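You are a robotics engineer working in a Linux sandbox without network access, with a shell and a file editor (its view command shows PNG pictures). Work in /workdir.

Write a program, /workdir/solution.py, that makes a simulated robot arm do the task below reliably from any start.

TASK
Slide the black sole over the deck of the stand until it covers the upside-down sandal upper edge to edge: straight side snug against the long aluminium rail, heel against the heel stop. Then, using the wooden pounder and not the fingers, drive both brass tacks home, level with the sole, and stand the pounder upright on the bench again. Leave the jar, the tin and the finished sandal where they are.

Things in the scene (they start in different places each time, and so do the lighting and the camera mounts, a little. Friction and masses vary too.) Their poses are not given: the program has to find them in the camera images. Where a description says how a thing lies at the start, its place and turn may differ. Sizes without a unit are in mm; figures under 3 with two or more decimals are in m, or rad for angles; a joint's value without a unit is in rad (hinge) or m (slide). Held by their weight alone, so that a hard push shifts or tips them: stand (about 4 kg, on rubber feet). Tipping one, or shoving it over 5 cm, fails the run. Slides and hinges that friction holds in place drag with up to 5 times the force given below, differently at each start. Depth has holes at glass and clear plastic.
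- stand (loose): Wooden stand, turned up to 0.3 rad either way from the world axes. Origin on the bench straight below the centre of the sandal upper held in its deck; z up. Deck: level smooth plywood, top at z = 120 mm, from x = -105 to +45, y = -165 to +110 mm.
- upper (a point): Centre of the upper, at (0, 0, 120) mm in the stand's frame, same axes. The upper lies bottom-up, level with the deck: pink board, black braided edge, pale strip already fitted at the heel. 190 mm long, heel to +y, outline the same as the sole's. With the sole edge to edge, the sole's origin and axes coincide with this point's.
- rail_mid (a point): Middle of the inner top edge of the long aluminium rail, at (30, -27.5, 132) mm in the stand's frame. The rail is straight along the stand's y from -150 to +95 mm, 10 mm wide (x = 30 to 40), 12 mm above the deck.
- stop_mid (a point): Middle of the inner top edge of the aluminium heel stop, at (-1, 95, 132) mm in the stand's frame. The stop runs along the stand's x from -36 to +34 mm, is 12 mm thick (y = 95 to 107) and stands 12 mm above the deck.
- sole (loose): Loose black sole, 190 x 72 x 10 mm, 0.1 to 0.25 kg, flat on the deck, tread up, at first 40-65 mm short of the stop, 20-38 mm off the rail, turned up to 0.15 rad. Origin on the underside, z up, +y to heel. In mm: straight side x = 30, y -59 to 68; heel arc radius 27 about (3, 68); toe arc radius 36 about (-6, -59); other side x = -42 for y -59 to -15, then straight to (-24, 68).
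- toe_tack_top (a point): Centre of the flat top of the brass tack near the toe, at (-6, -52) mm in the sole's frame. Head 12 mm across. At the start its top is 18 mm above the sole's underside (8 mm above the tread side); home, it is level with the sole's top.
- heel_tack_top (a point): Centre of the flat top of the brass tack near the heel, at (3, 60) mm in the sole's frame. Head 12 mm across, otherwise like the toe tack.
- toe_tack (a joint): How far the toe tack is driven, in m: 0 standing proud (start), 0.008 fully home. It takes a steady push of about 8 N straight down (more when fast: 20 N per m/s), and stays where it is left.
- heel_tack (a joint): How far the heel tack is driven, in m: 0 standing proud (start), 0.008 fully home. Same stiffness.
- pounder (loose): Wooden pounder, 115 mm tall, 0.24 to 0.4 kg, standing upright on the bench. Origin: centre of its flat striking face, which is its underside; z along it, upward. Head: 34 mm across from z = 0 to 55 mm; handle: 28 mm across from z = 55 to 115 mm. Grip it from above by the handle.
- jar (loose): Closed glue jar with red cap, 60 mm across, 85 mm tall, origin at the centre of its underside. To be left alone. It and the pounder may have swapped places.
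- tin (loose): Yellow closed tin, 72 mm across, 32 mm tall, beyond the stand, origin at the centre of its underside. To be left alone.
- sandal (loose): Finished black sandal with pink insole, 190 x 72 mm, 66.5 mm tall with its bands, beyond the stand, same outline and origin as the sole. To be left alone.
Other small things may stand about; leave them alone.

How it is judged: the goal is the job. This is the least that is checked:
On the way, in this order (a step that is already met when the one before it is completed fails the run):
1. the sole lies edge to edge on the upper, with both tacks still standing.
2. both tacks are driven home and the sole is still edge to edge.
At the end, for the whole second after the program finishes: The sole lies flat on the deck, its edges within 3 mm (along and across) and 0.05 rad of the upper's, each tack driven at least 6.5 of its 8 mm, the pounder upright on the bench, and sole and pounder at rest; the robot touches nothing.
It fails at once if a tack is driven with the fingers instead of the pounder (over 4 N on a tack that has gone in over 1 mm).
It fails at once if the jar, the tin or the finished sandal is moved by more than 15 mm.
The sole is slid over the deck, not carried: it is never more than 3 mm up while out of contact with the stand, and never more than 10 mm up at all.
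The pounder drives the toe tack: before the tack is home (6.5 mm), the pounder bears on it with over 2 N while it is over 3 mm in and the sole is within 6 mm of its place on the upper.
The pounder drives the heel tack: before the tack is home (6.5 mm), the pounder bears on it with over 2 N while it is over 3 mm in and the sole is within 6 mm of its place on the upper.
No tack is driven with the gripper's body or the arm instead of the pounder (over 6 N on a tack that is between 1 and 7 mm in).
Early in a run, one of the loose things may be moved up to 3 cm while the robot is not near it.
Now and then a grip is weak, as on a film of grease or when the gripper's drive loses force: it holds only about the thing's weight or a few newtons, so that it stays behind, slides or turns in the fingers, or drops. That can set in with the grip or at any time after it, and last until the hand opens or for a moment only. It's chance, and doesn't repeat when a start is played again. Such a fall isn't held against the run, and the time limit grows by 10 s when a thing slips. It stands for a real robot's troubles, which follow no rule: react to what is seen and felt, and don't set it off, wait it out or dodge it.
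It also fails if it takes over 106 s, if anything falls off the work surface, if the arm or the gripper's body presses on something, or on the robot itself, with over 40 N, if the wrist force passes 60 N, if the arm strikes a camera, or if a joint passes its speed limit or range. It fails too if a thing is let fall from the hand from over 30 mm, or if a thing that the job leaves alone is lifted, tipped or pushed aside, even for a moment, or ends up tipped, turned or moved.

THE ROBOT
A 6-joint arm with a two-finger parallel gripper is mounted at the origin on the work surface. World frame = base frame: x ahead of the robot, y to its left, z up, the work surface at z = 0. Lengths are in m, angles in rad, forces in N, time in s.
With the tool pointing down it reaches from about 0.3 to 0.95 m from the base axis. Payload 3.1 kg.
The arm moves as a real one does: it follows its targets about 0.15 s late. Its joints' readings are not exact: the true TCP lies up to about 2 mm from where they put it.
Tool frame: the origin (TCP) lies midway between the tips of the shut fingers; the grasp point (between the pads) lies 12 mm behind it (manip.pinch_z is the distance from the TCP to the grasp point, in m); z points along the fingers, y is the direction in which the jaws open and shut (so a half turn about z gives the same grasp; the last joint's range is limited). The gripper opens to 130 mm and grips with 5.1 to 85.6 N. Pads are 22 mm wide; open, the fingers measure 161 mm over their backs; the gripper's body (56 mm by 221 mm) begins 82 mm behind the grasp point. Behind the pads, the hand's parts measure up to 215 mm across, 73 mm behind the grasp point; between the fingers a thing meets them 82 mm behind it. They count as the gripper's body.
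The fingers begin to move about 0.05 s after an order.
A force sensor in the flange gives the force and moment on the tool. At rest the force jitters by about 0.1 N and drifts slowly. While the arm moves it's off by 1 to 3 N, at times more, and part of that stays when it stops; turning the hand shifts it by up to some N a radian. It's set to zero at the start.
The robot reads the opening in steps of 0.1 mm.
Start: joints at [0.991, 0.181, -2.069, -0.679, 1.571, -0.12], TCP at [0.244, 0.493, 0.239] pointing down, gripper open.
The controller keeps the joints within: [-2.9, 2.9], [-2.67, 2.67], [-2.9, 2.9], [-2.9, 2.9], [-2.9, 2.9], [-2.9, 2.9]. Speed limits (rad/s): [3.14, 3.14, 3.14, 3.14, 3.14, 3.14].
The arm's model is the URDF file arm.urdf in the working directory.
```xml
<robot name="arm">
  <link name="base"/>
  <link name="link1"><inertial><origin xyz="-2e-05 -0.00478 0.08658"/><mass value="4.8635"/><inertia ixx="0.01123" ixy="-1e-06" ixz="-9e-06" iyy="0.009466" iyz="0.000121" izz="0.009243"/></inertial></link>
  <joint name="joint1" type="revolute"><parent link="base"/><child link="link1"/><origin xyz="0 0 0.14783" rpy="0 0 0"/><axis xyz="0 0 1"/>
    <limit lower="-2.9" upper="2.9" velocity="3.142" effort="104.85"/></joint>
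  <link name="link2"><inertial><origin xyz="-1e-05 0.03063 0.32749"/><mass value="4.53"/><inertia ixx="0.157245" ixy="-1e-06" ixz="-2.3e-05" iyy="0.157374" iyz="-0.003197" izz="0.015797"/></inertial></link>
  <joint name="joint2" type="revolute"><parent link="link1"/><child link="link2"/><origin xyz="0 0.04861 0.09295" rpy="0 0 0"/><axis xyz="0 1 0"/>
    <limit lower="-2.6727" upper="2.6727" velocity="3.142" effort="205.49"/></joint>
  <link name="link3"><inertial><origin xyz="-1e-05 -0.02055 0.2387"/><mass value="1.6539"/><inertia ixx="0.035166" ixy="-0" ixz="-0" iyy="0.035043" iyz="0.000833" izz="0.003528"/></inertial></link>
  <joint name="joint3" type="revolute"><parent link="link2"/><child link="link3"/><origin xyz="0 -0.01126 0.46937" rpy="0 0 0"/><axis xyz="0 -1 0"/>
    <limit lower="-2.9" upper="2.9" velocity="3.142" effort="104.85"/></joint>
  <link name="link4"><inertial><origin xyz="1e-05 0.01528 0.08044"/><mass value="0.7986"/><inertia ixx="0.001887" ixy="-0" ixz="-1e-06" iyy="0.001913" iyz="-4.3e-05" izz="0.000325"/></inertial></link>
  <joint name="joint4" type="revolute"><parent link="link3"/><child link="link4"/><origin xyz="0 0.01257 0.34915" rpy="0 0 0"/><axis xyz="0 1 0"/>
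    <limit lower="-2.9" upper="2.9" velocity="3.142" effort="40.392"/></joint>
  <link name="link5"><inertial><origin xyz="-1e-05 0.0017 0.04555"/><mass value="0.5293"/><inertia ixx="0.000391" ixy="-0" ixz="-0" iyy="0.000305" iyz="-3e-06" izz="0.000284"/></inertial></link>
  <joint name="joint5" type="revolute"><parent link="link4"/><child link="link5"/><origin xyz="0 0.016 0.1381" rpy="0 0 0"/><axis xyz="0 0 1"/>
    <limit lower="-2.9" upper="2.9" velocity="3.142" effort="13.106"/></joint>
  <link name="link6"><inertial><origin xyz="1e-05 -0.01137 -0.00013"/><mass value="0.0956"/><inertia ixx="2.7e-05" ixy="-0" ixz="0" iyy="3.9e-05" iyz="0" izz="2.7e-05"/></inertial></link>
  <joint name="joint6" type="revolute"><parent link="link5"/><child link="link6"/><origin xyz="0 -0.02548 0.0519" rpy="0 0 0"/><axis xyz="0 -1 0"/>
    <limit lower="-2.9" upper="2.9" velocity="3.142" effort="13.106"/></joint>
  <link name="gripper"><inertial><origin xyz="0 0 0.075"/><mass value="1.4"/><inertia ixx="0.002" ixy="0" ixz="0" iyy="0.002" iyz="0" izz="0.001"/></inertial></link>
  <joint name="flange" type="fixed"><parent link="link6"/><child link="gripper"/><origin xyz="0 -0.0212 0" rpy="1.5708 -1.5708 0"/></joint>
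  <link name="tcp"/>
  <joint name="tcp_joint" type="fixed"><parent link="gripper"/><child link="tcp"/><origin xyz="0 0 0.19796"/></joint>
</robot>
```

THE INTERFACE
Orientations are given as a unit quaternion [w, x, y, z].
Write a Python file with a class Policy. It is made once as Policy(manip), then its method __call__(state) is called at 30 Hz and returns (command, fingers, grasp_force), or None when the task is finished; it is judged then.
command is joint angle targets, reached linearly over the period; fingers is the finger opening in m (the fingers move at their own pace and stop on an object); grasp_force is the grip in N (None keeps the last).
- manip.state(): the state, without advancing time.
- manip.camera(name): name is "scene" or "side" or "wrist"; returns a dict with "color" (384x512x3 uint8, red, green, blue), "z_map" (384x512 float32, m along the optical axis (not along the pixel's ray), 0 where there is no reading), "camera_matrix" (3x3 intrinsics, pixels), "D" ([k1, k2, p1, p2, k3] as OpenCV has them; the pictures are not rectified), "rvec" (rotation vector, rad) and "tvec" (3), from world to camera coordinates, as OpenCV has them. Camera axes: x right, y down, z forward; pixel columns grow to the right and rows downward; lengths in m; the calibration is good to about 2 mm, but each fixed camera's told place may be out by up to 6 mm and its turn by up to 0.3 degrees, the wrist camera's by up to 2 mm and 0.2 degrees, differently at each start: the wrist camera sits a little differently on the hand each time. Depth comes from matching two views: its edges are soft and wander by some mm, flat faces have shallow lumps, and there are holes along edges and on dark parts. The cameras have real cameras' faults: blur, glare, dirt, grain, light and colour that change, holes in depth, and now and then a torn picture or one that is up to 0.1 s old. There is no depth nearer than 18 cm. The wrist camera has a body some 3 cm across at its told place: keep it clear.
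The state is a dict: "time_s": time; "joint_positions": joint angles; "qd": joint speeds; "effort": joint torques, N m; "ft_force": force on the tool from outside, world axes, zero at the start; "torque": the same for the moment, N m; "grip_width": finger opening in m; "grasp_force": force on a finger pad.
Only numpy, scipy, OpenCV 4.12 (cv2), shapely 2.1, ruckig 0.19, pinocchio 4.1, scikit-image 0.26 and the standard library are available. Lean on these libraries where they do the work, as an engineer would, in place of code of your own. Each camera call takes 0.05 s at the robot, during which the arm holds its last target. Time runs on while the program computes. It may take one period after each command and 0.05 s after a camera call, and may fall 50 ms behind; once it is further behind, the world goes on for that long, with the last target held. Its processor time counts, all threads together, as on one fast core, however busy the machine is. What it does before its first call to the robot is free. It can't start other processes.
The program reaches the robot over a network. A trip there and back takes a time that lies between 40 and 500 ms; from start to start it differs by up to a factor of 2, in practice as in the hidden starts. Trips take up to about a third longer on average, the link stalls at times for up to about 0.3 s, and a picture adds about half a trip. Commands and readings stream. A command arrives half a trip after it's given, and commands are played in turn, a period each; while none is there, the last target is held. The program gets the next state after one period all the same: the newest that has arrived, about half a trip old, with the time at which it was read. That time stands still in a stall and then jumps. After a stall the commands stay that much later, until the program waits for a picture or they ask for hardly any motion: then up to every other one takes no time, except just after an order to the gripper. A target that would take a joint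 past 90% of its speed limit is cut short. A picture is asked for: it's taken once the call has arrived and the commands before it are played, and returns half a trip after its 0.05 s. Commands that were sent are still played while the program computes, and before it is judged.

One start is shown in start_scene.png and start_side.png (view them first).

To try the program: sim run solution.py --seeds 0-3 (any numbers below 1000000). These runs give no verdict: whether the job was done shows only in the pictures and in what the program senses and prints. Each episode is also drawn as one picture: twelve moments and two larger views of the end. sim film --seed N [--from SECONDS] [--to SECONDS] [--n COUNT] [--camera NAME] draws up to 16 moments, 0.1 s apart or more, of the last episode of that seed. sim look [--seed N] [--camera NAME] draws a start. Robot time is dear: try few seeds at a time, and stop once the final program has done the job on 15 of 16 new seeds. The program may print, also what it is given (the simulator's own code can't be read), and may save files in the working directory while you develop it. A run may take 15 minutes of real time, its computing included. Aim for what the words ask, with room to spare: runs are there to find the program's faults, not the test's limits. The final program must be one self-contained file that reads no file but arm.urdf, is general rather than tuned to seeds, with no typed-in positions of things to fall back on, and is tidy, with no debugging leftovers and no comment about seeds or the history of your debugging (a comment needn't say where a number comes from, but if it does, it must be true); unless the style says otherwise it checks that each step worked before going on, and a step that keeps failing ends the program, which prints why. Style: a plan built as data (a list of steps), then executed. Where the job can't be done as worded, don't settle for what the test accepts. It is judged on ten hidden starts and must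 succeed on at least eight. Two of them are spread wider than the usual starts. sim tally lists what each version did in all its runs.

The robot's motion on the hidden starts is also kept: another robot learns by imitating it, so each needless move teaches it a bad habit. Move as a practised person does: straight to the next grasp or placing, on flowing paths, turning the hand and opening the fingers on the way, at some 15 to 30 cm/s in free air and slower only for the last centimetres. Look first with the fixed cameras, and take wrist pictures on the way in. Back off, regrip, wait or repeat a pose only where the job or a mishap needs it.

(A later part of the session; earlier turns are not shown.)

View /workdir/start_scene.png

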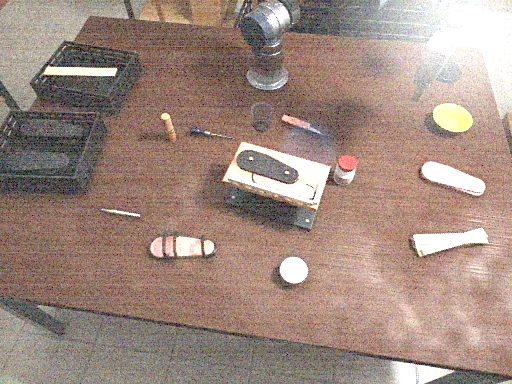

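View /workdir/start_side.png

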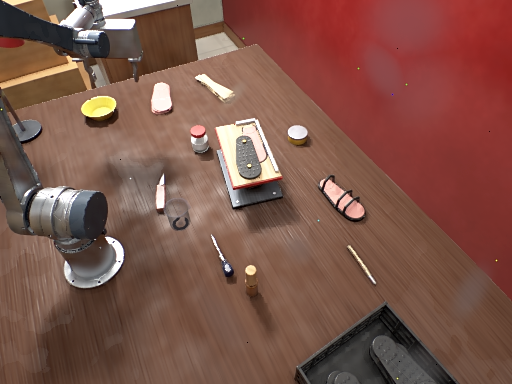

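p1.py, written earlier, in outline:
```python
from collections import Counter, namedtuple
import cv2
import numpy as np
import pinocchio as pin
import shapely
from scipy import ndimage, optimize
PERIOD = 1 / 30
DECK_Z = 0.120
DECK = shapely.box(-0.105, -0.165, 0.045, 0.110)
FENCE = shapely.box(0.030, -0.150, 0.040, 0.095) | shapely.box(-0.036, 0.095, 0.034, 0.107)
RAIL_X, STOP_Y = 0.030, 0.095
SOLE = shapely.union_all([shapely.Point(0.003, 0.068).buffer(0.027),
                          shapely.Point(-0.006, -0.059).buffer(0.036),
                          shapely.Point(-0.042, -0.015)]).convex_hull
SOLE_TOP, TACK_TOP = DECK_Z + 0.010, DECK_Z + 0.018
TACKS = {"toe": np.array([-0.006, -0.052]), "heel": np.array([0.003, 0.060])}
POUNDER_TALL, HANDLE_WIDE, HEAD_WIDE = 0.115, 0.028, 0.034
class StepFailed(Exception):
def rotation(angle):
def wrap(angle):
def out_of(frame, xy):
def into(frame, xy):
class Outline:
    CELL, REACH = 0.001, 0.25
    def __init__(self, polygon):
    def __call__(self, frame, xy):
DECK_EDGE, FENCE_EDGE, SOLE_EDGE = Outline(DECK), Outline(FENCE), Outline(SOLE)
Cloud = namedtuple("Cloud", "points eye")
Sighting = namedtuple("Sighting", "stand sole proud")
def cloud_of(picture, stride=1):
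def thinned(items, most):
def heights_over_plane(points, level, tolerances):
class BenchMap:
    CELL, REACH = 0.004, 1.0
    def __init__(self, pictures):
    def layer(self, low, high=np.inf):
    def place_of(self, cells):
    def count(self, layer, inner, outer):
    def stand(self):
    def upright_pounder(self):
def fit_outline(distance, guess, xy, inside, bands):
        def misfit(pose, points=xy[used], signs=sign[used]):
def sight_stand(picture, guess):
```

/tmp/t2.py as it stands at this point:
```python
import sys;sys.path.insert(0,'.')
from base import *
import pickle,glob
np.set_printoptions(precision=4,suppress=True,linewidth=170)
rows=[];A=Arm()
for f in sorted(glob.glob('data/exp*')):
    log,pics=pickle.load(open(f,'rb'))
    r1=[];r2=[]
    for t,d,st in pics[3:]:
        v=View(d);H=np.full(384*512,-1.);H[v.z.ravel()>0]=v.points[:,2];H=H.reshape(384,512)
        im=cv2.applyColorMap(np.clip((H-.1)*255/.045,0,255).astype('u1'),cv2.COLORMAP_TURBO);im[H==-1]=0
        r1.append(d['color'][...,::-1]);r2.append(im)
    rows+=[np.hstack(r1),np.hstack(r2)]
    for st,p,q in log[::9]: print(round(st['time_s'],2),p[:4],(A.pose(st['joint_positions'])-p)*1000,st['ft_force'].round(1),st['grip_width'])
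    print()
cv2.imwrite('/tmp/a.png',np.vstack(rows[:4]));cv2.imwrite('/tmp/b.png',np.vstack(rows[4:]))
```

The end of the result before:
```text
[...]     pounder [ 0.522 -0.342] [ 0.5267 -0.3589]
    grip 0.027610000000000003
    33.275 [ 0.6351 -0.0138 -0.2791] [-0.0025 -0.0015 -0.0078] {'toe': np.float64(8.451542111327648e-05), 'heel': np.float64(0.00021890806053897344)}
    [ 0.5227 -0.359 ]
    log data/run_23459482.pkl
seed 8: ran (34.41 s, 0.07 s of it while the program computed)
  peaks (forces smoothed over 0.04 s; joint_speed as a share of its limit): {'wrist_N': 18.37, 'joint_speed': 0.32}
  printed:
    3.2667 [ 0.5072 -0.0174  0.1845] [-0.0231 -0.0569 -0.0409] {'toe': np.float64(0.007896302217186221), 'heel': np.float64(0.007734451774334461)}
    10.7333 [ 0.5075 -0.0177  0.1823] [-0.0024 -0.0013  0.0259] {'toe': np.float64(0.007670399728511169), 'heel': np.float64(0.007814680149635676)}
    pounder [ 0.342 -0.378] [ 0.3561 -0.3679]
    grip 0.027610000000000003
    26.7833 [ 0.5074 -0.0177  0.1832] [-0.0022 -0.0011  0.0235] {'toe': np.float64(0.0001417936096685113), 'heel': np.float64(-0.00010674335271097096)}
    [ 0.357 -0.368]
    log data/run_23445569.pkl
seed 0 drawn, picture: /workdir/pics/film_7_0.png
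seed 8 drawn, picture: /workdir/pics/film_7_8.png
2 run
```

```bash
cd /workdir; cat > /tmp/t4.py <<'E'
import sys;sys.path.insert(0,'.')
from p1 import *
import pickle
np.set_printoptions(precision=1,suppress=True,linewidth=170)
L=pickle.load(open(sys.argv[1],'rb'));M=L['marks']
for m,n in zip(M,M[1:]):
    if m[1]=='end':continue
    print(m[1])
    for st,t,p,o in L['ticks'][m[0]-15*(m[1]=='creep'):n[0]:int(sys.argv[2])]:
        if m[1]=='grip': print(st['time_s'],st['grip_width'],st['grasp_force'],st['ft_force']);continue
        R=np.eye(3);R[:2,:2]=rotation(m[3][2])
        print(f"{st['time_s']:.2f}",(t-m[2])[:3]@R*1000,(p-m[2])[:3]@R*1000,st['ft_force']@R,round(st['grip_width']*1000,1),round(st['grasp_force'],1))
E
python3 /tmp/t4.py data/run_23445569.pkl 4;  python3 /tmp/t4.py data/run_23459482.pkl 4 | head -45
```

View /workdir/pics/film_7_0.png

```text
creep
5.92 [-4. -4.  0.] [ -8.6 -13.5  -0.2] [-1.6  1.8  1.1] 109.8 0.4
6.06 [-4. -4.  0.] [-6.2 -6.7 -0.5] [-1.6  1.6  0.4] 109.8 0.3
6.18 [-4. -4.  0.] [-4.9 -4.1 -0.4] [-1.3  2.2 -0.4] 109.8 0.3
6.33 [-4. -4.  0.] [-4.3 -3.6 -0.3] [-1.   2.5 -0.6] 109.8 0.2
6.46 [-3.8 -3.8  0. ] [-4.1 -3.7 -0.2] [-1.1  2.6 -0.8] 109.8 0.2
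6.58 [-3.5 -3.5  0. ] [-4.  -3.7 -0.1] [-1.4  2.5 -0.7] 109.8 0.2
6.73 [-3.2 -3.2  0. ] [-3.9 -3.8 -0.1] [-1.8  2.4 -0.6] 109.8 0.2
6.87 [-2.8 -2.8  0. ] [-3.8 -3.8  0. ] [-1.5  2.3 -0.6] 109.8 0.2
6.99 [-2.5 -2.5  0. ] [-3.4 -3.7  0.1] [-1.1  2.3 -0.5] 109.8 0.2
7.12 [-2.2 -2.2  0. ] [-3.2 -3.5  0. ] [-1.7  2.3 -0.7] 109.8 0.2
7.27 [-1.8 -1.8  0. ] [-2.8 -3.1  0. ] [-1.2  2.  -1. ] 109.8 0.2
7.40 [-1.5 -1.5  0. ] [-2.4 -2.6  0. ] [-1.8  2.1 -0.3] 109.8 0.2
7.53 [-1.2 -1.2  0. ] [-2.1 -2.2  0. ] [-1.8  2.   0.4] 109.8 0.2
7.66 [-0.8 -0.8  0. ] [-1.8 -1.8  0. ] [-1.8  2.5  0.2] 109.8 0.2
7.79 [-0.5 -0.5  0. ] [-1.5 -1.6  0. ] [-2.   1.6  0.2] 109.8 0.6
7.93 [-0.2 -0.2  0. ] [-1.2 -1.4  0. ] [-2.1  0.4  0.1] 109.8 1.1
8.07 [0.2 0.2 0. ] [-0.9 -1.3  0.1] [-1.8 -0.7 -0.3] 109.8 1.6
8.20 [0.5 0.5 0. ] [-0.6 -1.2  0. ] [-2.6 -2.4  0.1] 109.8 2.4
8.33 [0.8 0.6 0. ] [-0.3 -1.1  0.1] [-2.7 -3.5  0. ] 109.8 3.0
8.47 [1.2 0.6 0. ] [-0.  -1.   0.2] [-2.9 -4.2 -0.5] 109.8 3.4
8.60 [1.5 0.6 0. ] [ 0.1 -1.   0.1] [-4.3 -4.5  0.5] 109.8 3.7
8.73 [1.8 0.6 0. ] [ 0.2 -1.  -0. ] [-5.7 -4.1  1.2] 109.8 3.9
8.85 [2.  0.6 0. ] [ 0.2 -1.  -0. ] [-6.8 -4.1  2.4] 109.8 4.3
9.00 [2.  0.6 0. ] [ 0.3 -1.  -0.1] [-8.9 -3.7  4.4] 109.8 4.7
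9.13 [2.  0.6 0. ] [ 0.4 -1.  -0.2] [-9.8 -3.7  5.6] 109.8 5.2
9.27 [2.  0.6 0. ] [ 0.4 -1.  -0.2] [-10.8  -3.3   6.2] 109.8 5.3
9.40 [2.  0.6 0. ] [ 0.5 -1.  -0.2] [-10.6  -3.5   6.1] 109.8 5.3
grip
14.2583 0.05995 0.0 [-1.   5.8 -0.1]
14.3917 0.05995 0.0 [-0.7  5.8 -0.7]
14.525 0.05786 0.0 [-1.1  6.4 -0.3]
14.6583 0.027610000000000003 20.07487177848816 [-1.8  5.5  0.5]
14.75 0.027610000000000003 20.000333189964294 [-1.7  6.4  2.6]
14.9083 0.027610000000000003 20.000858902931213 [-2.2  6.3  4.1]
creep
17.52 [0.  0.  4.1] [-2.3 -1.4 27.5] [-0.5  3.7 -1.7] 27.6 20.0
17.60 [0. 0. 4.] [-0.3 -0.3 20.8] [-1.7  3.9 -2.8] 27.6 20.0
17.79 [0. 0. 4.] [-0.2  0.1  7.5] [-1.   4.1 -3.2] 27.6 20.0
17.93 [0. 0. 4.] [ 0.  -0.1  5.2] [-1.1  3.2 -2.6] 27.6 20.0
18.05 [0.  0.  3.2] [ 0.  -0.2  4.4] [-0.9  3.9 -2.7] 27.6 20.0
18.19 [0.  0.  1.6] [ 0.1 -0.1  4.2] [-1.2  4.  -3.1] 27.6 20.0
18.32 [ 0.  0. -0.] [ 0.1 -0.1  3.9] [-0.7  3.9 -2.9] 27.6 20.0
18.46 [ 0.   0.  -1.6] [ 0.  -0.   2.7] [-1.2  3.8 -3. ] 27.6 20.0
18.59 [ 0.   0.  -3.2] [ 0.  -0.   1.2] [-1.1  3.8 -2.6] 27.6 20.0
18.73 [ 0.   0.  -4.3] [ 0.9 -0.3  0.7] [-2.4  4.8  4.3] 27.6 20.0
18.85 [ 0.   0.  -4.8] [ 1.8 -0.6  0.5] [-3.5  5.6  9.6] 27.6 20.0
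18.99 [ 0.   0.  -5.3] [ 1.8 -0.6 -1. ] [-3.4  5.4  9.1] 27.6 20.0
19.12 [ 0.   0.  -5.9] [ 1.8 -0.7 -1.8] [-3.7  5.4  9.3] 27.6 20.0
19.25 [ 0.   0.  -6.4] [ 1.8 -0.6 -2.4] [-3.4  5.5  9.2] 27.6 20.0
19.39 [ 0.   0.  -6.9] [ 1.8 -0.6 -3. ] [-3.2  5.6  9.2] 27.6 20.0
19.52 [ 0.   0.  -7.5] [ 1.8 -0.7 -3.5] [-3.1  5.5  9.4] 27.6 20.0
19.65 [ 0.  0. -8.] [ 1.8 -0.6 -4.1] [-3.8  5.6  9.5] 27.6 20.0
19.79 [ 0.   0.  -8.5] [ 1.8 -0.6 -4.6] [-3.6  5.4  9.3] 27.6 20.0
19.93 [ 0.   0.  -9.1] [ 1.8 -0.6 -5.1] [-3.6  5.5  9.6] 27.6 20.0
20.05 [ 0.   0.  -9.6] [ 1.7 -0.7 -5.7] [-3.7  5.9  8.9] 27.6 20.0
20.18 [  0.    0.  -10.1] [ 1.8 -0.7 -6.2] [-3.2  5.2  9.3] 27.6 20.0
20.30 [  0.    0.  -10.7] [ 1.8 -0.6 -6.7] [-3.5  5.2  9.3] 27.6 20.0
20.46 [  0.    0.  -11.2] [ 1.9 -0.7 -7.2] [-4.   5.4 10.2] 27.6 20.0
20.59 [  0.    0.  -11.7] [ 2.2 -0.9 -7.2] [-4.5  5.2 12.5] 27.6 20.0
20.73 [  0.    0.  -11.9] [ 2.6 -1.  -7.3] [-4.7  5.7 14.4] 27.6 20.0
20.86 [  0.    0.  -11.9] [ 2.9 -1.2 -7.3] [-4.9  6.1 16.1] 27.6 20.0
20.98 [  0.    0.  -11.9] [ 3.2 -1.3 -7.3] [-5.2  5.3 17. ] 27.6 20.0
21.12 [  0.    0.  -11.9] [ 3.3 -1.4 -7.3] [-5.9  5.7 17.7] 27.6 20.0
creep
22.12 [ 0.  -0.   4.1] [ -0.5 -23.9  16.8] [-0.6  9.3 -3.2] 27.5 20.0
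22.25 [ 0. -0.  4.] [ 0.  -7.1 12.9] [-1.1  5.1 -2.2] 27.6 20.0
22.39 [ 0. -0.  4.] [-0.2 -1.3  6.7] [-0.9  4.2 -3.6] 27.6 20.0
22.51 [ 0. -0.  4.] [-0.  -0.5  4.8] [-0.9  4.3 -3.1] 27.6 20.0
22.64 [ 0.  -0.   3.2] [ 0.  -0.3  4.3] [-0.7  3.6 -3.1] 27.6 20.0
22.79 [ 0.  -0.   1.6] [ 0.  -0.2  4.1] [-1.2  3.6 -2.9] 27.6 20.0
22.92 [ 0. -0. -0.] [ 0.1 -0.1  3.9] [-1.5  3.6 -2.7] 27.6 20.0
23.05 [ 0.  -0.  -1.6] [ 0.  -0.   2.8] [-1.7  4.  -2.8] 27.6 20.0
23.19 [ 0.  -0.  -3.2] [-0.  -0.   1.2] [-1.1  3.9 -2.5] 27.6 20.0
23.31 [ 0.  -0.  -4.3] [ 0.7 -0.1  0.6] [-2.2  4.5  2.8] 27.6 20.0
23.46 [ 0.  -0.  -4.8] [ 1.9 -0.3  0.4] [-3.6  4.7  9.6] 27.6 20.0
23.59 [ 0.  -0.  -5.3] [ 1.8 -0.3 -1.1] [-4.   4.7  9.5] 27.6 20.0
23.72 [ 0.  -0.  -5.9] [ 1.9 -0.3 -1.8] [-3.9  4.8  9. ] 27.6 20.0
23.85 [ 0.  -0.  -6.4] [ 1.9 -0.3 -2.5] [-4.1  5.1  8.8] 27.6 20.0
23.98 [ 0.  -0.  -6.9] [ 1.9 -0.3 -3. ] [-3.9  4.5  9.2] 27.6 20.0
24.11 [ 0.  -0.  -7.5] [ 1.8 -0.3 -3.6] [-3.9  4.4  9.6] 27.6 20.0
24.25 [ 0. -0. -8.] [ 1.9 -0.3 -4.1] [-3.7  4.8  8.9] 27.6 20.0
24.39 [ 0.  -0.  -8.5] [ 1.9 -0.3 -4.7] [-4.1  4.7  9.2] 27.6 20.0
24.52 [ 0.  -0.  -9.1] [ 1.9 -0.3 -5.3] [-3.5  4.8  9.5] 27.6 20.0
24.66 [ 0.  -0.  -9.6] [ 1.8 -0.3 -5.8] [-3.4  4.6  9.2] 27.6 20.0
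24.78 [  0.   -0.  -10.1] [ 1.9 -0.3 -6.3] [-3.8  4.5  9. ] 27.6 20.0
24.91 [  0.   -0.  -10.7] [ 1.9 -0.3 -6.8] [-3.7  4.8  9.6] 27.6 20.0
25.06 [  0.   -0.  -11.2] [ 2.  -0.4 -7.2] [-3.5  4.8 10.7] 27.6 20.0
25.19 [  0.   -0.  -11.7] [ 2.4 -0.5 -7.3] [-4.2  4.8 12.5] 27.6 20.0
25.32 [  0.   -0.  -11.9] [ 2.8 -0.5 -7.3] [-4.1  4.8 14.1] 27.6 20.0
25.45 [  0.   -0.  -11.9] [ 3.1 -0.6 -7.4] [-5.6  4.8 16.3] 27.6 20.0
25.58 [  0.   -0.  -11.9] [ 3.4 -0.7 -7.4] [-5.5  5.2 17.6] 27.6 20.0
25.73 [  0.   -0.  -11.9] [ 3.5 -0.7 -7.4] [-5.7  5.1 17.6] 27.6 20.0
creep
29.45 [ 0.  -0.   4.2] [-1.5 -0.9 42.6] [-1.   5.8 -3.4] 27.6 20.0
29.60 [ 0. -0.  4.] [-1.6 -0.6 20.1] [-0.2  5.9 -4. ] 27.6 20.0
29.73 [ 0. -0.  4.] [-1.6 -0.6  9.6] [-0.4  6.3 -3.3] 27.6 20.0
29.87 [ 0. -0.  4.] [-1.2 -0.8  5.8] [-0.5  5.6 -2.9] 27.6 20.0
30.00 [ 0.  -0.   3.7] [-1.  -0.8  4.7] [-0.7  5.7 -2.9] 27.6 20.0
30.13 [ 0. -0.  3.] [-0.6 -0.5  4.3] [-0.1  5.9 -2.8] 27.6 20.0
30.27 [ 0.  -0.   2.3] [-0.3 -0.3  4.1] [-0.3  5.9 -2.9] 27.6 20.0
30.40 [ 0.  -0.   1.7] [-0.1 -0.1  3.5] [-0.1  6.3 -2.5] 27.6 20.0
30.52 [ 0. -0.  1.] [-0.  -0.   2.9] [-0.3  5.8 -3.1] 27.6 20.0
30.67 [ 0.  -0.   0.3] [0.  0.  2.2] [-0.1  6.3 -2.7] 27.6 20.0
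30.78 [ 0.  -0.  -0.3] [ 0.  -0.   1.6] [-0.   6.3 -2.9] 27.6 20.0
30.93 [ 0. -0. -1.] [ 0.  -0.   0.9] [ 0.   5.9 -2.6] 27.6 20.0
31.05 [ 0.  -0.  -1.7] [ 0.3 -0.5  0.8] [-0.8  7.2  1.8] 27.6 20.0
31.20 [ 0.  -0.  -1.7] [ 0.6 -1.   0.7] [-1.7  8.4  7.7] 27.6 20.0
31.32 [ 0.  -0.  -1.7] [ 0.9 -1.5  0.7] [-2.3  8.6 11.7] 27.6 20.0
31.47 [ 0.  -0.  -1.7] [ 0.3 -0.5 -1. ] [-0.4  5.7 -0.2] 51.8 0.0
creep
14.06 [-4. -4.  0.] [-8.2 -8.5  0.2] [ 4.5 -2.8  1.5] 109.8 0.5
14.19 [-4. -4.  0.] [-5.2 -5.2  0.1] [ 4.8 -3.7  1.5] 109.8 0.6
14.32 [-4. -4.  0.] [-4.3 -4.3  0.1] [ 4.2 -3.5  1.7] 109.8 0.6
14.46 [-4. -4.  0.] [-4.  -4.1  0. ] [ 4.6 -3.9  1.5] 109.8 0.7
14.59 [-3.8 -3.8  0. ] [-4.  -4.1  0. ] [ 4.3 -3.6  1.3] 109.8 0.7
14.72 [-3.5 -3.5  0. ] [-4.  -4.1  0. ] [ 4.2 -4.   1.7] 109.8 0.7
14.86 [-3.2 -3.2  0. ] [-3.8 -3.9  0. ] [ 4.3 -4.   1.5] 109.8 0.7
14.99 [-2.8 -2.8  0. ] [-3.5 -3.6  0. ] [ 4.8 -3.7  1.6] 109.8 0.7
15.12 [-2.5 -2.5  0. ] [-3.2 -3.2  0. ] [ 4.2 -3.9  1.7] 109.8 0.7
15.25 [-2.2 -2.2  0. ] [-2.9 -2.9  0. ] [ 4.4 -3.8  1.9] 109.8 0.7
15.39 [-1.8 -1.8  0. ] [-2.6 -2.6  0. ] [ 4.4 -4.1  1.7] 109.8 0.7
15.53 [-1.5 -1.5  0. ] [-2.3 -2.2 -0. ] [ 4.2 -4.1  1.4] 109.8 0.7
15.66 [-1.2 -1.2  0. ] [-1.9 -1.9 -0. ] [ 4.9 -3.9  1.1] 109.8 0.7
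15.79 [-0.8 -0.8  0. ] [-1.6 -1.6  0. ] [ 4.9 -3.5  1.3] 109.8 0.7
15.93 [-0.5 -0.5  0. ] [-1.2 -1.2  0. ] [ 4.5 -3.6  1.1] 109.8 0.7
16.06 [-0.2 -0.2  0. ] [-0.9 -0.9 -0. ] [ 4.8 -3.7  1.4] 109.8 0.7
16.19 [0.2 0.2 0. ] [-0.7 -0.8  0. ] [ 3.6 -4.7  2.3] 109.8 1.3
16.32 [0.5 0.5 0. ] [-0.3 -0.7 -0. ] [ 2.5 -6.   2.8] 109.8 1.9
16.40 [0.8 0.8 0. ] [-0.1 -0.7 -0.1] [ 2.2 -7.3  2.9] 109.8 2.3
16.59 [1.2 1.2 0. ] [ 0.3 -0.6 -0.1] [ 2.2 -8.2  3.1] 109.8 3.0
16.73 [1.5 1.5 0. ] [ 0.6 -0.5 -0.1] [ 2.2 -8.2  3. ] 109.8 3.1
16.85 [1.8 1.6 0. ] [ 0.9 -0.5 -0.1] [ 1.3 -8.8  4. ] 109.8 3.7
16.98 [2.2 1.6 0. ] [ 1.2 -0.4 -0.1] [ 2.1 -9.6  4.1] 109.8 3.8
17.12 [2.5 1.6 0. ] [ 1.6 -0.4 -0.1] [  1.8 -10.    4. ] 109.8 4.1
17.26 [2.8 1.6 0. ] [ 1.8 -0.4 -0.1] [ -0.1 -10.3   5.5] 109.8 4.6
17.39 [2.9 1.6 0. ] [ 1.8 -0.4 -0.2] [ -1.5 -10.9   6.9] 109.8 5.0
17.52 [2.9 1.6 0. ] [ 1.9 -0.4 -0.2] [ -4.2 -11.1   8.5] 109.8 5.6
17.66 [2.9 1.6 0. ] [ 2.  -0.4 -0.2] [ -5.2 -11.3   9.1] 109.8 5.9
17.79 [2.9 1.6 0. ] [ 2.  -0.4 -0.3] [ -5.4 -11.5   9. ] 109.8 6.0
grip
22.475 0.05995 0.0 [ 4.9 -6.7  1.1]
22.6083 0.05995 0.0 [ 3.4 -6.8  0.7]
22.7333 0.05995 0.0 [ 4.2 -6.3  0.1]
22.875 0.04576 0.0 [ 4.6 -6.   0.1]
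23.0083 0.027610000000000003 19.982161223888397 [ 3.8 -6.3  1.9]
23.1417 0.027610000000000003 19.983756244182587 [ 3.7 -6.2  2.9]
creep
25.63 [-0.   0.   4.2] [ -1.8 -13.5  37.1] [ 5.4 -3.3 -3.5] 27.6 20.0
25.77 [-0.  0.  4.] [ 1.  -1.6 29.7] [ 6.3 -3.1 -1.9] 27.6 20.0
25.91 [-0.  0.  4.] [ 0.2  0.  16.4] [ 6.2 -4.  -3.8] 27.6 20.0
26.04 [-0.  0.  4.] [ 0.  -0.2  7.7] [ 6.1 -4.8 -3.9] 27.6 20.0
26.18 [-0.   0.   3.2] [ 1.6 -0.3  6.9] [ 5.1 -4.4  3.8] 27.6 20.0
26.31 [-0.   0.   1.6] [ 1.8 -0.3  6.9] [ 4.6 -4.8  6.6] 27.6 20.0
26.43 [-0.  0. -0.] [ 2.1 -0.3  6.6] [ 4.  -4.8  8.4] 27.6 20.0
```

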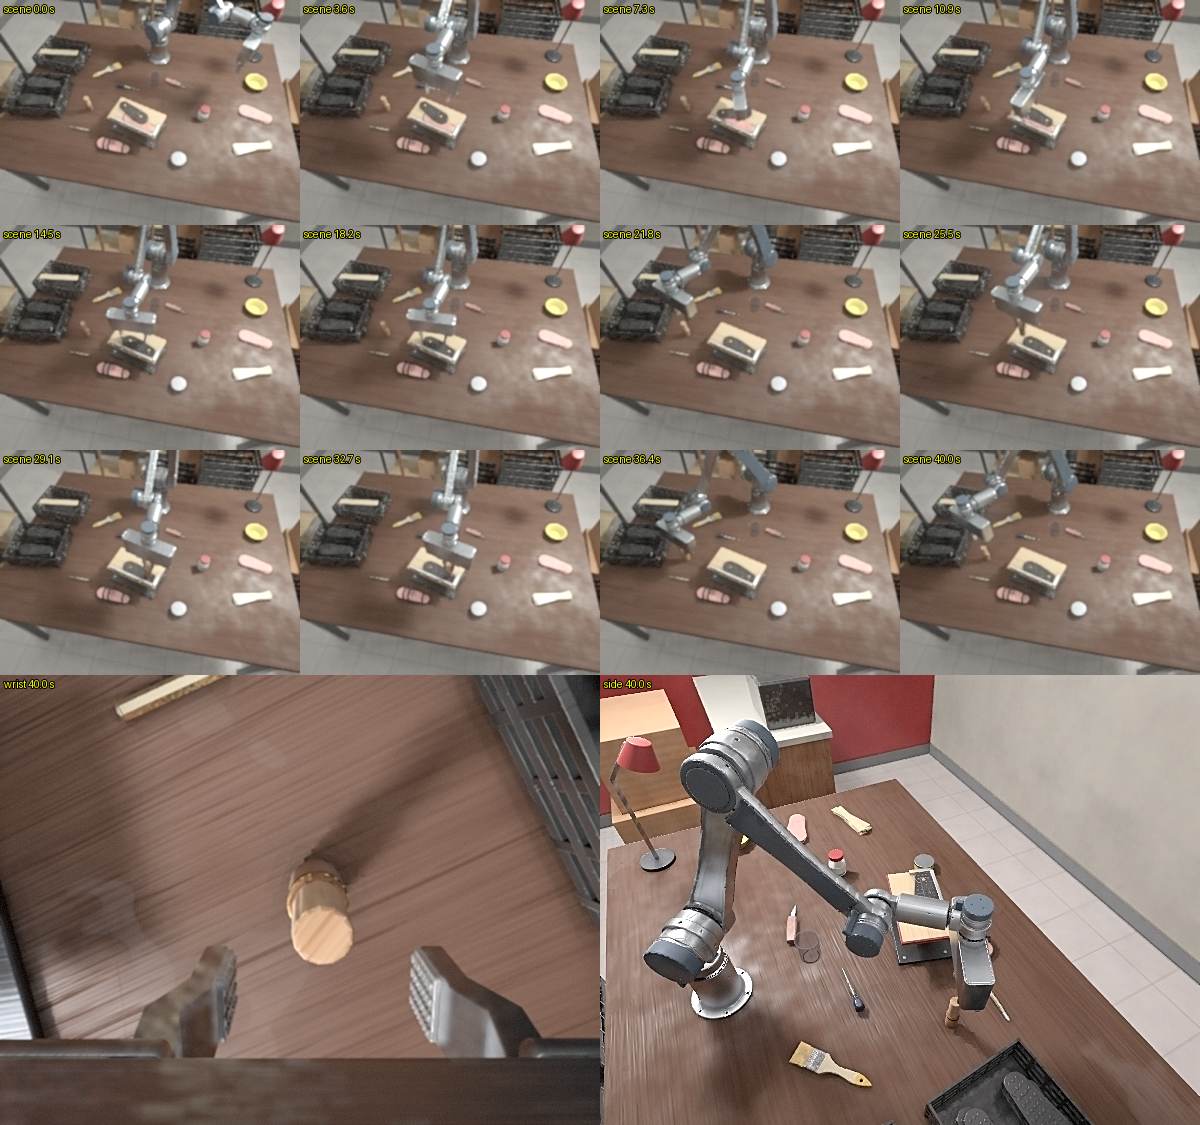

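```bash
cd /workdir; python3 /tmp/t4.py data/run_23459482.pkl 4 | tail -n +45; cat > /tmp/ov.py <<'E'
import sys;sys.path.insert(0,'.')
from p1 import *
import pickle
def overlay(d,s):
    im=cv2.resize(d['color'][...,::-1],None,fx=2,fy=2,interpolation=cv2.INTER_CUBIC)
    def draw(xy,z,c):
        uv=cv2.projectPoints(np.c_[xy,np.full(len(xy),z)],d['rvec'],d['tvec'],d['camera_matrix'],d['D'])[0][:,0]
        cv2.polylines(im,[((uv*2+.5)*16).astype('i4')],True,c,1,cv2.LINE_AA,4)
    draw(out_of(s.stand,np.array(FENCE.exterior.coords)),.132,(0,0,255));draw(out_of(s.stand,np.array(DECK.exterior.coords)),.12,(255,0,0))
    draw(out_of(s.stand,out_of(s.sole,np.array(SOLE.exterior.coords))),.13,(0,255,0))
    return im
if __name__=='__main__':
  rows=[]
  for f,ks in(('data/run_23459482.pkl',(4,6)),('data/run_23445569.pkl',(3,5))):
    L=pickle.load(open(f,'rb'));S=BenchMap([L['pics'][0][1],L['pics'][1][1]]).stand()
    rows.append(np.hstack([overlay(L['pics'][k][1],sight_stand(L['pics'][k][1],S)) for k in ks]))
  cv2.imwrite('/tmp/a.png',np.vstack(rows))
E
python3 /tmp/ov.py; cat > /tmp/t5.py <<'E'
import sys;sys.path.insert(0,'.')
exec(open('p1.py').read()+open('p2.py').read())
import pickle
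np.set_printoptions(precision=4,suppress=True,linewidth=170)
for f in('data/run_23459482.pkl','data/run_23445569.pkl'):
    L=pickle.load(open(f,'rb'));M=L['marks'];A=Arm()
    for m,n in zip(M,M[1:]):
        if m[1]!='creep':continue
        s0=L['ticks'][m[0]+2][0];st,t,p,o=L['ticks'][n[0]-1]
        A.target=t;A.joints=st['joint_positions'].copy();q=A.orders()[0]
        J=pin.computeFrameJacobian(A.model,A.data,q,A.tcp,pin.LOCAL_WORLD_ALIGNED)
        dq=st['joint_positions']-q;de=st['effort']-s0['effort']
        print('F',st['ft_force']-s0['ft_force'],'T',st['torque']-s0['torque'],'dpose',(p-t)*1000,'\n dq',dq,'de',de,'\n JF',J[:3].T@(st['ft_force']-s0['ft_force']),'K',(J[:3].T@(st['ft_force']-s0['ft_force'])/dq).round())
E
python3 /tmp/t5.py
```

View /tmp/a.png

```text
26.43 [-0.  0. -0.] [ 2.1 -0.3  6.6] [ 4.  -4.8  8.4] 27.6 20.0
26.57 [-0.   0.  -1.6] [ 2.1 -0.3  5.1] [ 4.1 -4.7  8.5] 27.6 20.0
26.69 [-0.   0.  -3.2] [ 2.1 -0.3  3.8] [ 3.9 -4.3  8.5] 27.6 20.0
26.84 [-0.   0.  -4.3] [ 2.1 -0.3  2. ] [ 3.7 -4.8  8.7] 27.6 20.0
26.92 [-0.   0.  -4.8] [ 2.1 -0.3  1.1] [ 4.1 -4.5  8.4] 27.6 20.0
26.92 [-0.   0.  -5.3] [ 2.1 -0.3  1.1] [ 4.1 -4.5  8.4] 27.6 20.0
27.24 [-0.   0.  -5.9] [ 3.1 -0.2  0.7] [ 1.4 -4.2 15.3] 27.6 20.0
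27.37 [-0.   0.  -6.1] [ 3.3 -0.2  0.7] [ 1.5 -4.6 16. ] 27.6 20.0
27.51 [-0.   0.  -6.1] [ 3.6 -0.2  0.6] [ 1.4 -3.9 18.1] 27.6 20.0
27.64 [-0.   0.  -6.1] [ 4.  -0.2  0.6] [ 0.4 -4.6 19.3] 27.6 20.0
27.77 [-0.   0.  -6.1] [ 4.2 -0.2  0.6] [ 0.3 -4.7 20.2] 27.6 20.0
creep
28.77 [0.  0.  4.1] [ -4.5 -40.9  19.8] [ 5.1 -4.4 -3.9] 27.6 20.0
28.90 [0. 0. 4.] [ -1.7 -32.2  19.4] [ 6.3 -5.7 -3.3] 27.6 20.0
29.04 [0. 0. 4.] [-2.  -8.2 14.2] [ 5.5 -0.7 -3.8] 27.6 20.0
29.18 [0. 0. 4.] [-0.5 -1.4  8.7] [ 5.9 -4.9  2.1] 27.6 20.0
29.31 [0.  0.  3.2] [ 1.8 -0.6  8.1] [ 3.2 -5.7  8.5] 27.6 20.0
29.44 [0.  0.  1.6] [ 2.3 -0.5  7.7] [ 2.9 -5.5  7.9] 27.6 20.0
29.57 [ 0.  0. -0.] [ 2.8 -0.4  7.4] [ 2.9 -5.4  8. ] 27.6 20.0
29.70 [ 0.   0.  -1.6] [ 3.6 -0.2  6.9] [ 3.5 -5.3  7.8] 27.6 20.0
29.84 [ 0.   0.  -3.2] [ 3.9 -0.1  5.6] [ 3.2 -5.5  8.5] 27.6 20.0
29.98 [ 0.   0.  -4.3] [ 3.9 -0.1  4. ] [ 3.  -4.7  8.6] 27.6 20.0
30.11 [ 0.   0.  -4.8] [ 3.9 -0.1  2.4] [ 3.2 -5.8  8.6] 27.6 20.0
30.15 [ 0.   0.  -5.3] [ 3.9 -0.1  1.9] [ 3.1 -5.6  8.9] 27.6 20.0
30.38 [ 0.   0.  -5.9] [ 4.2 -0.   1. ] [ 3.3 -5.2 10. ] 27.6 20.0
30.51 [ 0.   0.  -6.4] [4.3 0.  1. ] [ 2.7 -5.6 10.5] 27.6 20.0
30.63 [ 0.   0.  -6.9] [4.5 0.1 0.9] [ 2.5 -5.9 11.8] 27.6 20.0
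30.77 [ 0.   0.  -7.5] [4.8 0.1 0.9] [ 2.5 -5.3 13.2] 27.6 20.0
30.89 [ 0.  0. -8.] [5.1 0.2 0.9] [ 1.9 -5.7 15. ] 27.6 20.0
31.04 [ 0.   0.  -8.5] [5.4 0.3 0.8] [ 2.  -5.9 16. ] 27.6 20.0
31.17 [ 0.   0.  -9.1] [5.7 0.4 0.8] [ 1.8 -6.  17.5] 27.6 20.0
31.30 [ 0.   0.  -9.6] [6.1 0.4 0.8] [ 1.5 -5.9 19. ] 27.6 20.0
31.44 [  0.    0.  -10.1] [6.4 0.5 0.7] [ 2.1 -5.9 19.8] 27.6 20.0
31.57 [  0.    0.  -10.7] [6.7 0.6 0.7] [ 1.3 -6.3 21.7] 27.6 20.0
31.71 [  0.    0.  -11.2] [7.  0.6 0.6] [ 1.3 -5.9 22.2] 27.6 20.0
31.82 [  0.    0.  -11.2] [7.3 0.7 0.6] [ 1.3 -6.1 23.8] 27.6 20.0
31.82 [  0.    0.  -11.2] [7.3 0.7 0.6] [ 1.3 -6.1 23.8] 27.6 20.0
32.10 [  0.    0.  -11.2] [7.9 0.7 0.5] [ 0.5 -6.4 26.3] 27.6 20.0
creep
35.77 [0.  0.  4.1] [-0.7 -1.7 24.2] [ 6.7 -5.2 -5.1] 27.6 20.0
35.90 [0. 0. 4.] [-0.5 -1.6 11.7] [ 6.4 -5.3 -3.7] 27.6 20.0
36.03 [0. 0. 4.] [ 1.5 -2.1  8.9] [ 1.8 -3.3 12.4] 27.6 20.0
36.17 [0. 0. 4.] [ 2.5 -2.3  8.9] [ 1.8 -3.7 14.2] 27.6 20.0
36.30 [0.  0.  3.7] [ 2.7 -2.4  8.9] [ 1.4 -3.  14.4] 27.6 20.0
36.43 [0. 0. 3.] [ 2.8 -2.3  8.9] [ 1.7 -3.2 14.3] 27.6 20.0
36.57 [0.  0.  2.3] [ 3.  -2.4  8.9] [ 1.3 -2.9 15.8] 27.6 20.0
36.70 [0.  0.  1.7] [ 3.4 -2.6  8.8] [ 1.2 -3.4 17.8] 27.6 20.0
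36.83 [0.  0.  1.3] [ 3.9 -2.7  8.8] [ 1.8 -3.1 18.8] 27.6 20.0
36.97 [0.  0.  1.3] [ 4.4 -2.8  8.7] [ 1.2 -3.  21.7] 27.6 20.0
37.09 [0.  0.  1.3] [ 1.7 -1.3  4.1] [ 6.6 -5.2  0.4] 51.8 0.0
37.23 [0.  0.  1.3] [ 0.8 -0.9  2.5] [ 6.4 -5.3  0.5] 59.6 0.0
F [-11.7046  -4.6853   7.4798] T [-0.9399  2.4029  0.1054] dpose [-1.3794 -1.6634 -0.2421  0.9205  2.577 ] 
 dq [-0.0021 -0.0012 -0.0018  0.0015 -0.0028 -0.003 ] de [ 3.64    2.9658  2.7598 -0.8376  0.8467  0.0646] 
 JF [-3.3535 -3.1979 -2.8263  1.1722 -1.6696 -0.    ] K [1626. 2653. 1614.  768.  607.    0.]
F [-4.039   1.4392 15.5067] T [0.2102 0.9542 0.0119] dpose [  4.0134  -1.3599   6.7206  -0.3958 -16.2084] 
 dq [-0.0003 -0.0053  0.0054 -0.0054 -0.0013  0.0001] de [-0.273   8.3649 -4.3532  2.0195  0.0535  0.0269] 
 JF [ 0.6293 -9.2769  4.7839 -1.9066  0.1396 -0.    ] K [-2084.  1747.   879.   353.  -109.    -0.]
F [-3.1641 -0.6725 18.7974] T [-0.1725  0.6337 -0.0281] dpose [  7.9487  -1.4994  11.7362  -0.7512 -26.8817] 
 dq [-0.0004 -0.0072  0.0124 -0.0072 -0.0038  0.0003] de [  0.0311  11.3225 -11.9011   3.15     0.028    0.0893] 
 JF [ -0.3038 -12.0552   6.949   -2.8038  -0.1921  -0.    ] K [ 687. 1683.  559.  390.   51.   -0.]
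F [  4.2405  -3.6541 -13.6771] T [-0.8019 -0.9853  0.0007] dpose [ 0.4061 -0.9802  0.9558 -0.0317 -2.8772] 
 dq [-0.0007 -0.0006  0.0006 -0.0018 -0.0001 -0.0007] de [ 1.0388 -7.4676  1.8054  1.0351  0.0179  0.0305] 
 JF [-0.4027  7.6661 -1.7037  1.2293 -0.013   0.    ] K [   562. -12292.  -2668.   -698.    102.     -0.]
F [-7.8093 -7.4606  6.6258] T [-1.399   1.7664  0.0713] dpose [-1.2212 -1.8791 -0.1584 -1.9909  3.7019] 
 dq [-0.0023 -0.0009 -0.0013  0.0008 -0.0042 -0.0003] de [ 5.2347  2.3496  1.3069 -0.2453  1.4159 -0.0009] 
 JF [-4.1489 -2.5739 -0.8777  0.0919 -2.2708 -0.    ] K [1802. 2943.  675.  117.  544.    0.]
F [-5.3204  0.9129 20.2532] T [0.3301 0.989  0.0264] dpose [  3.478   -0.7736   4.5407   0.6983 -11.5303] 
 dq [ 0.0003 -0.0035  0.0041 -0.0053  0.0001 -0.0004] de [-0.4643  9.0638 -6.1494  3.0501 -0.0272 -0.1454] 
 JF [  0.0851 -10.0577   5.5985  -2.5338  -0.1288  -0.    ] K [  285.  2838.  1355.   482. -1575.     0.]
F [-4.7706  0.654  20.1073] T [0.2083 1.0387 0.005 ] dpose [  3.594   -0.0392   4.4528   0.5251 -12.594 ] 
 dq [ 0.0002 -0.0035  0.0041 -0.0054  0.0001 -0.0003] de [-0.2415  8.733  -6.1086  3.013  -0.0245 -0.1359] 
 JF [ 0.5146 -9.6546  5.7492 -2.6465  0.0984 -0.    ] K [2162. 2763. 1404.  489.  758.    0.]
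F [ 0.6195 -0.2719  2.6823] T [-0.0171 -0.0117 -0.0039] dpose [ 0.3494 -0.254   0.3513  0.6887 -1.3242] 
 dq [ 0.0002 -0.0001  0.0002 -0.0012  0.0001 -0.0005] de [-0.4134  1.2434 -1.0147  1.8607 -0.0734  0.0027] 
 JF [ 0.1311 -1.4693  1.0598 -0.6535  0.0818  0.    ] K [  669. 10018.  5906.   544.   694.    -0.]
```

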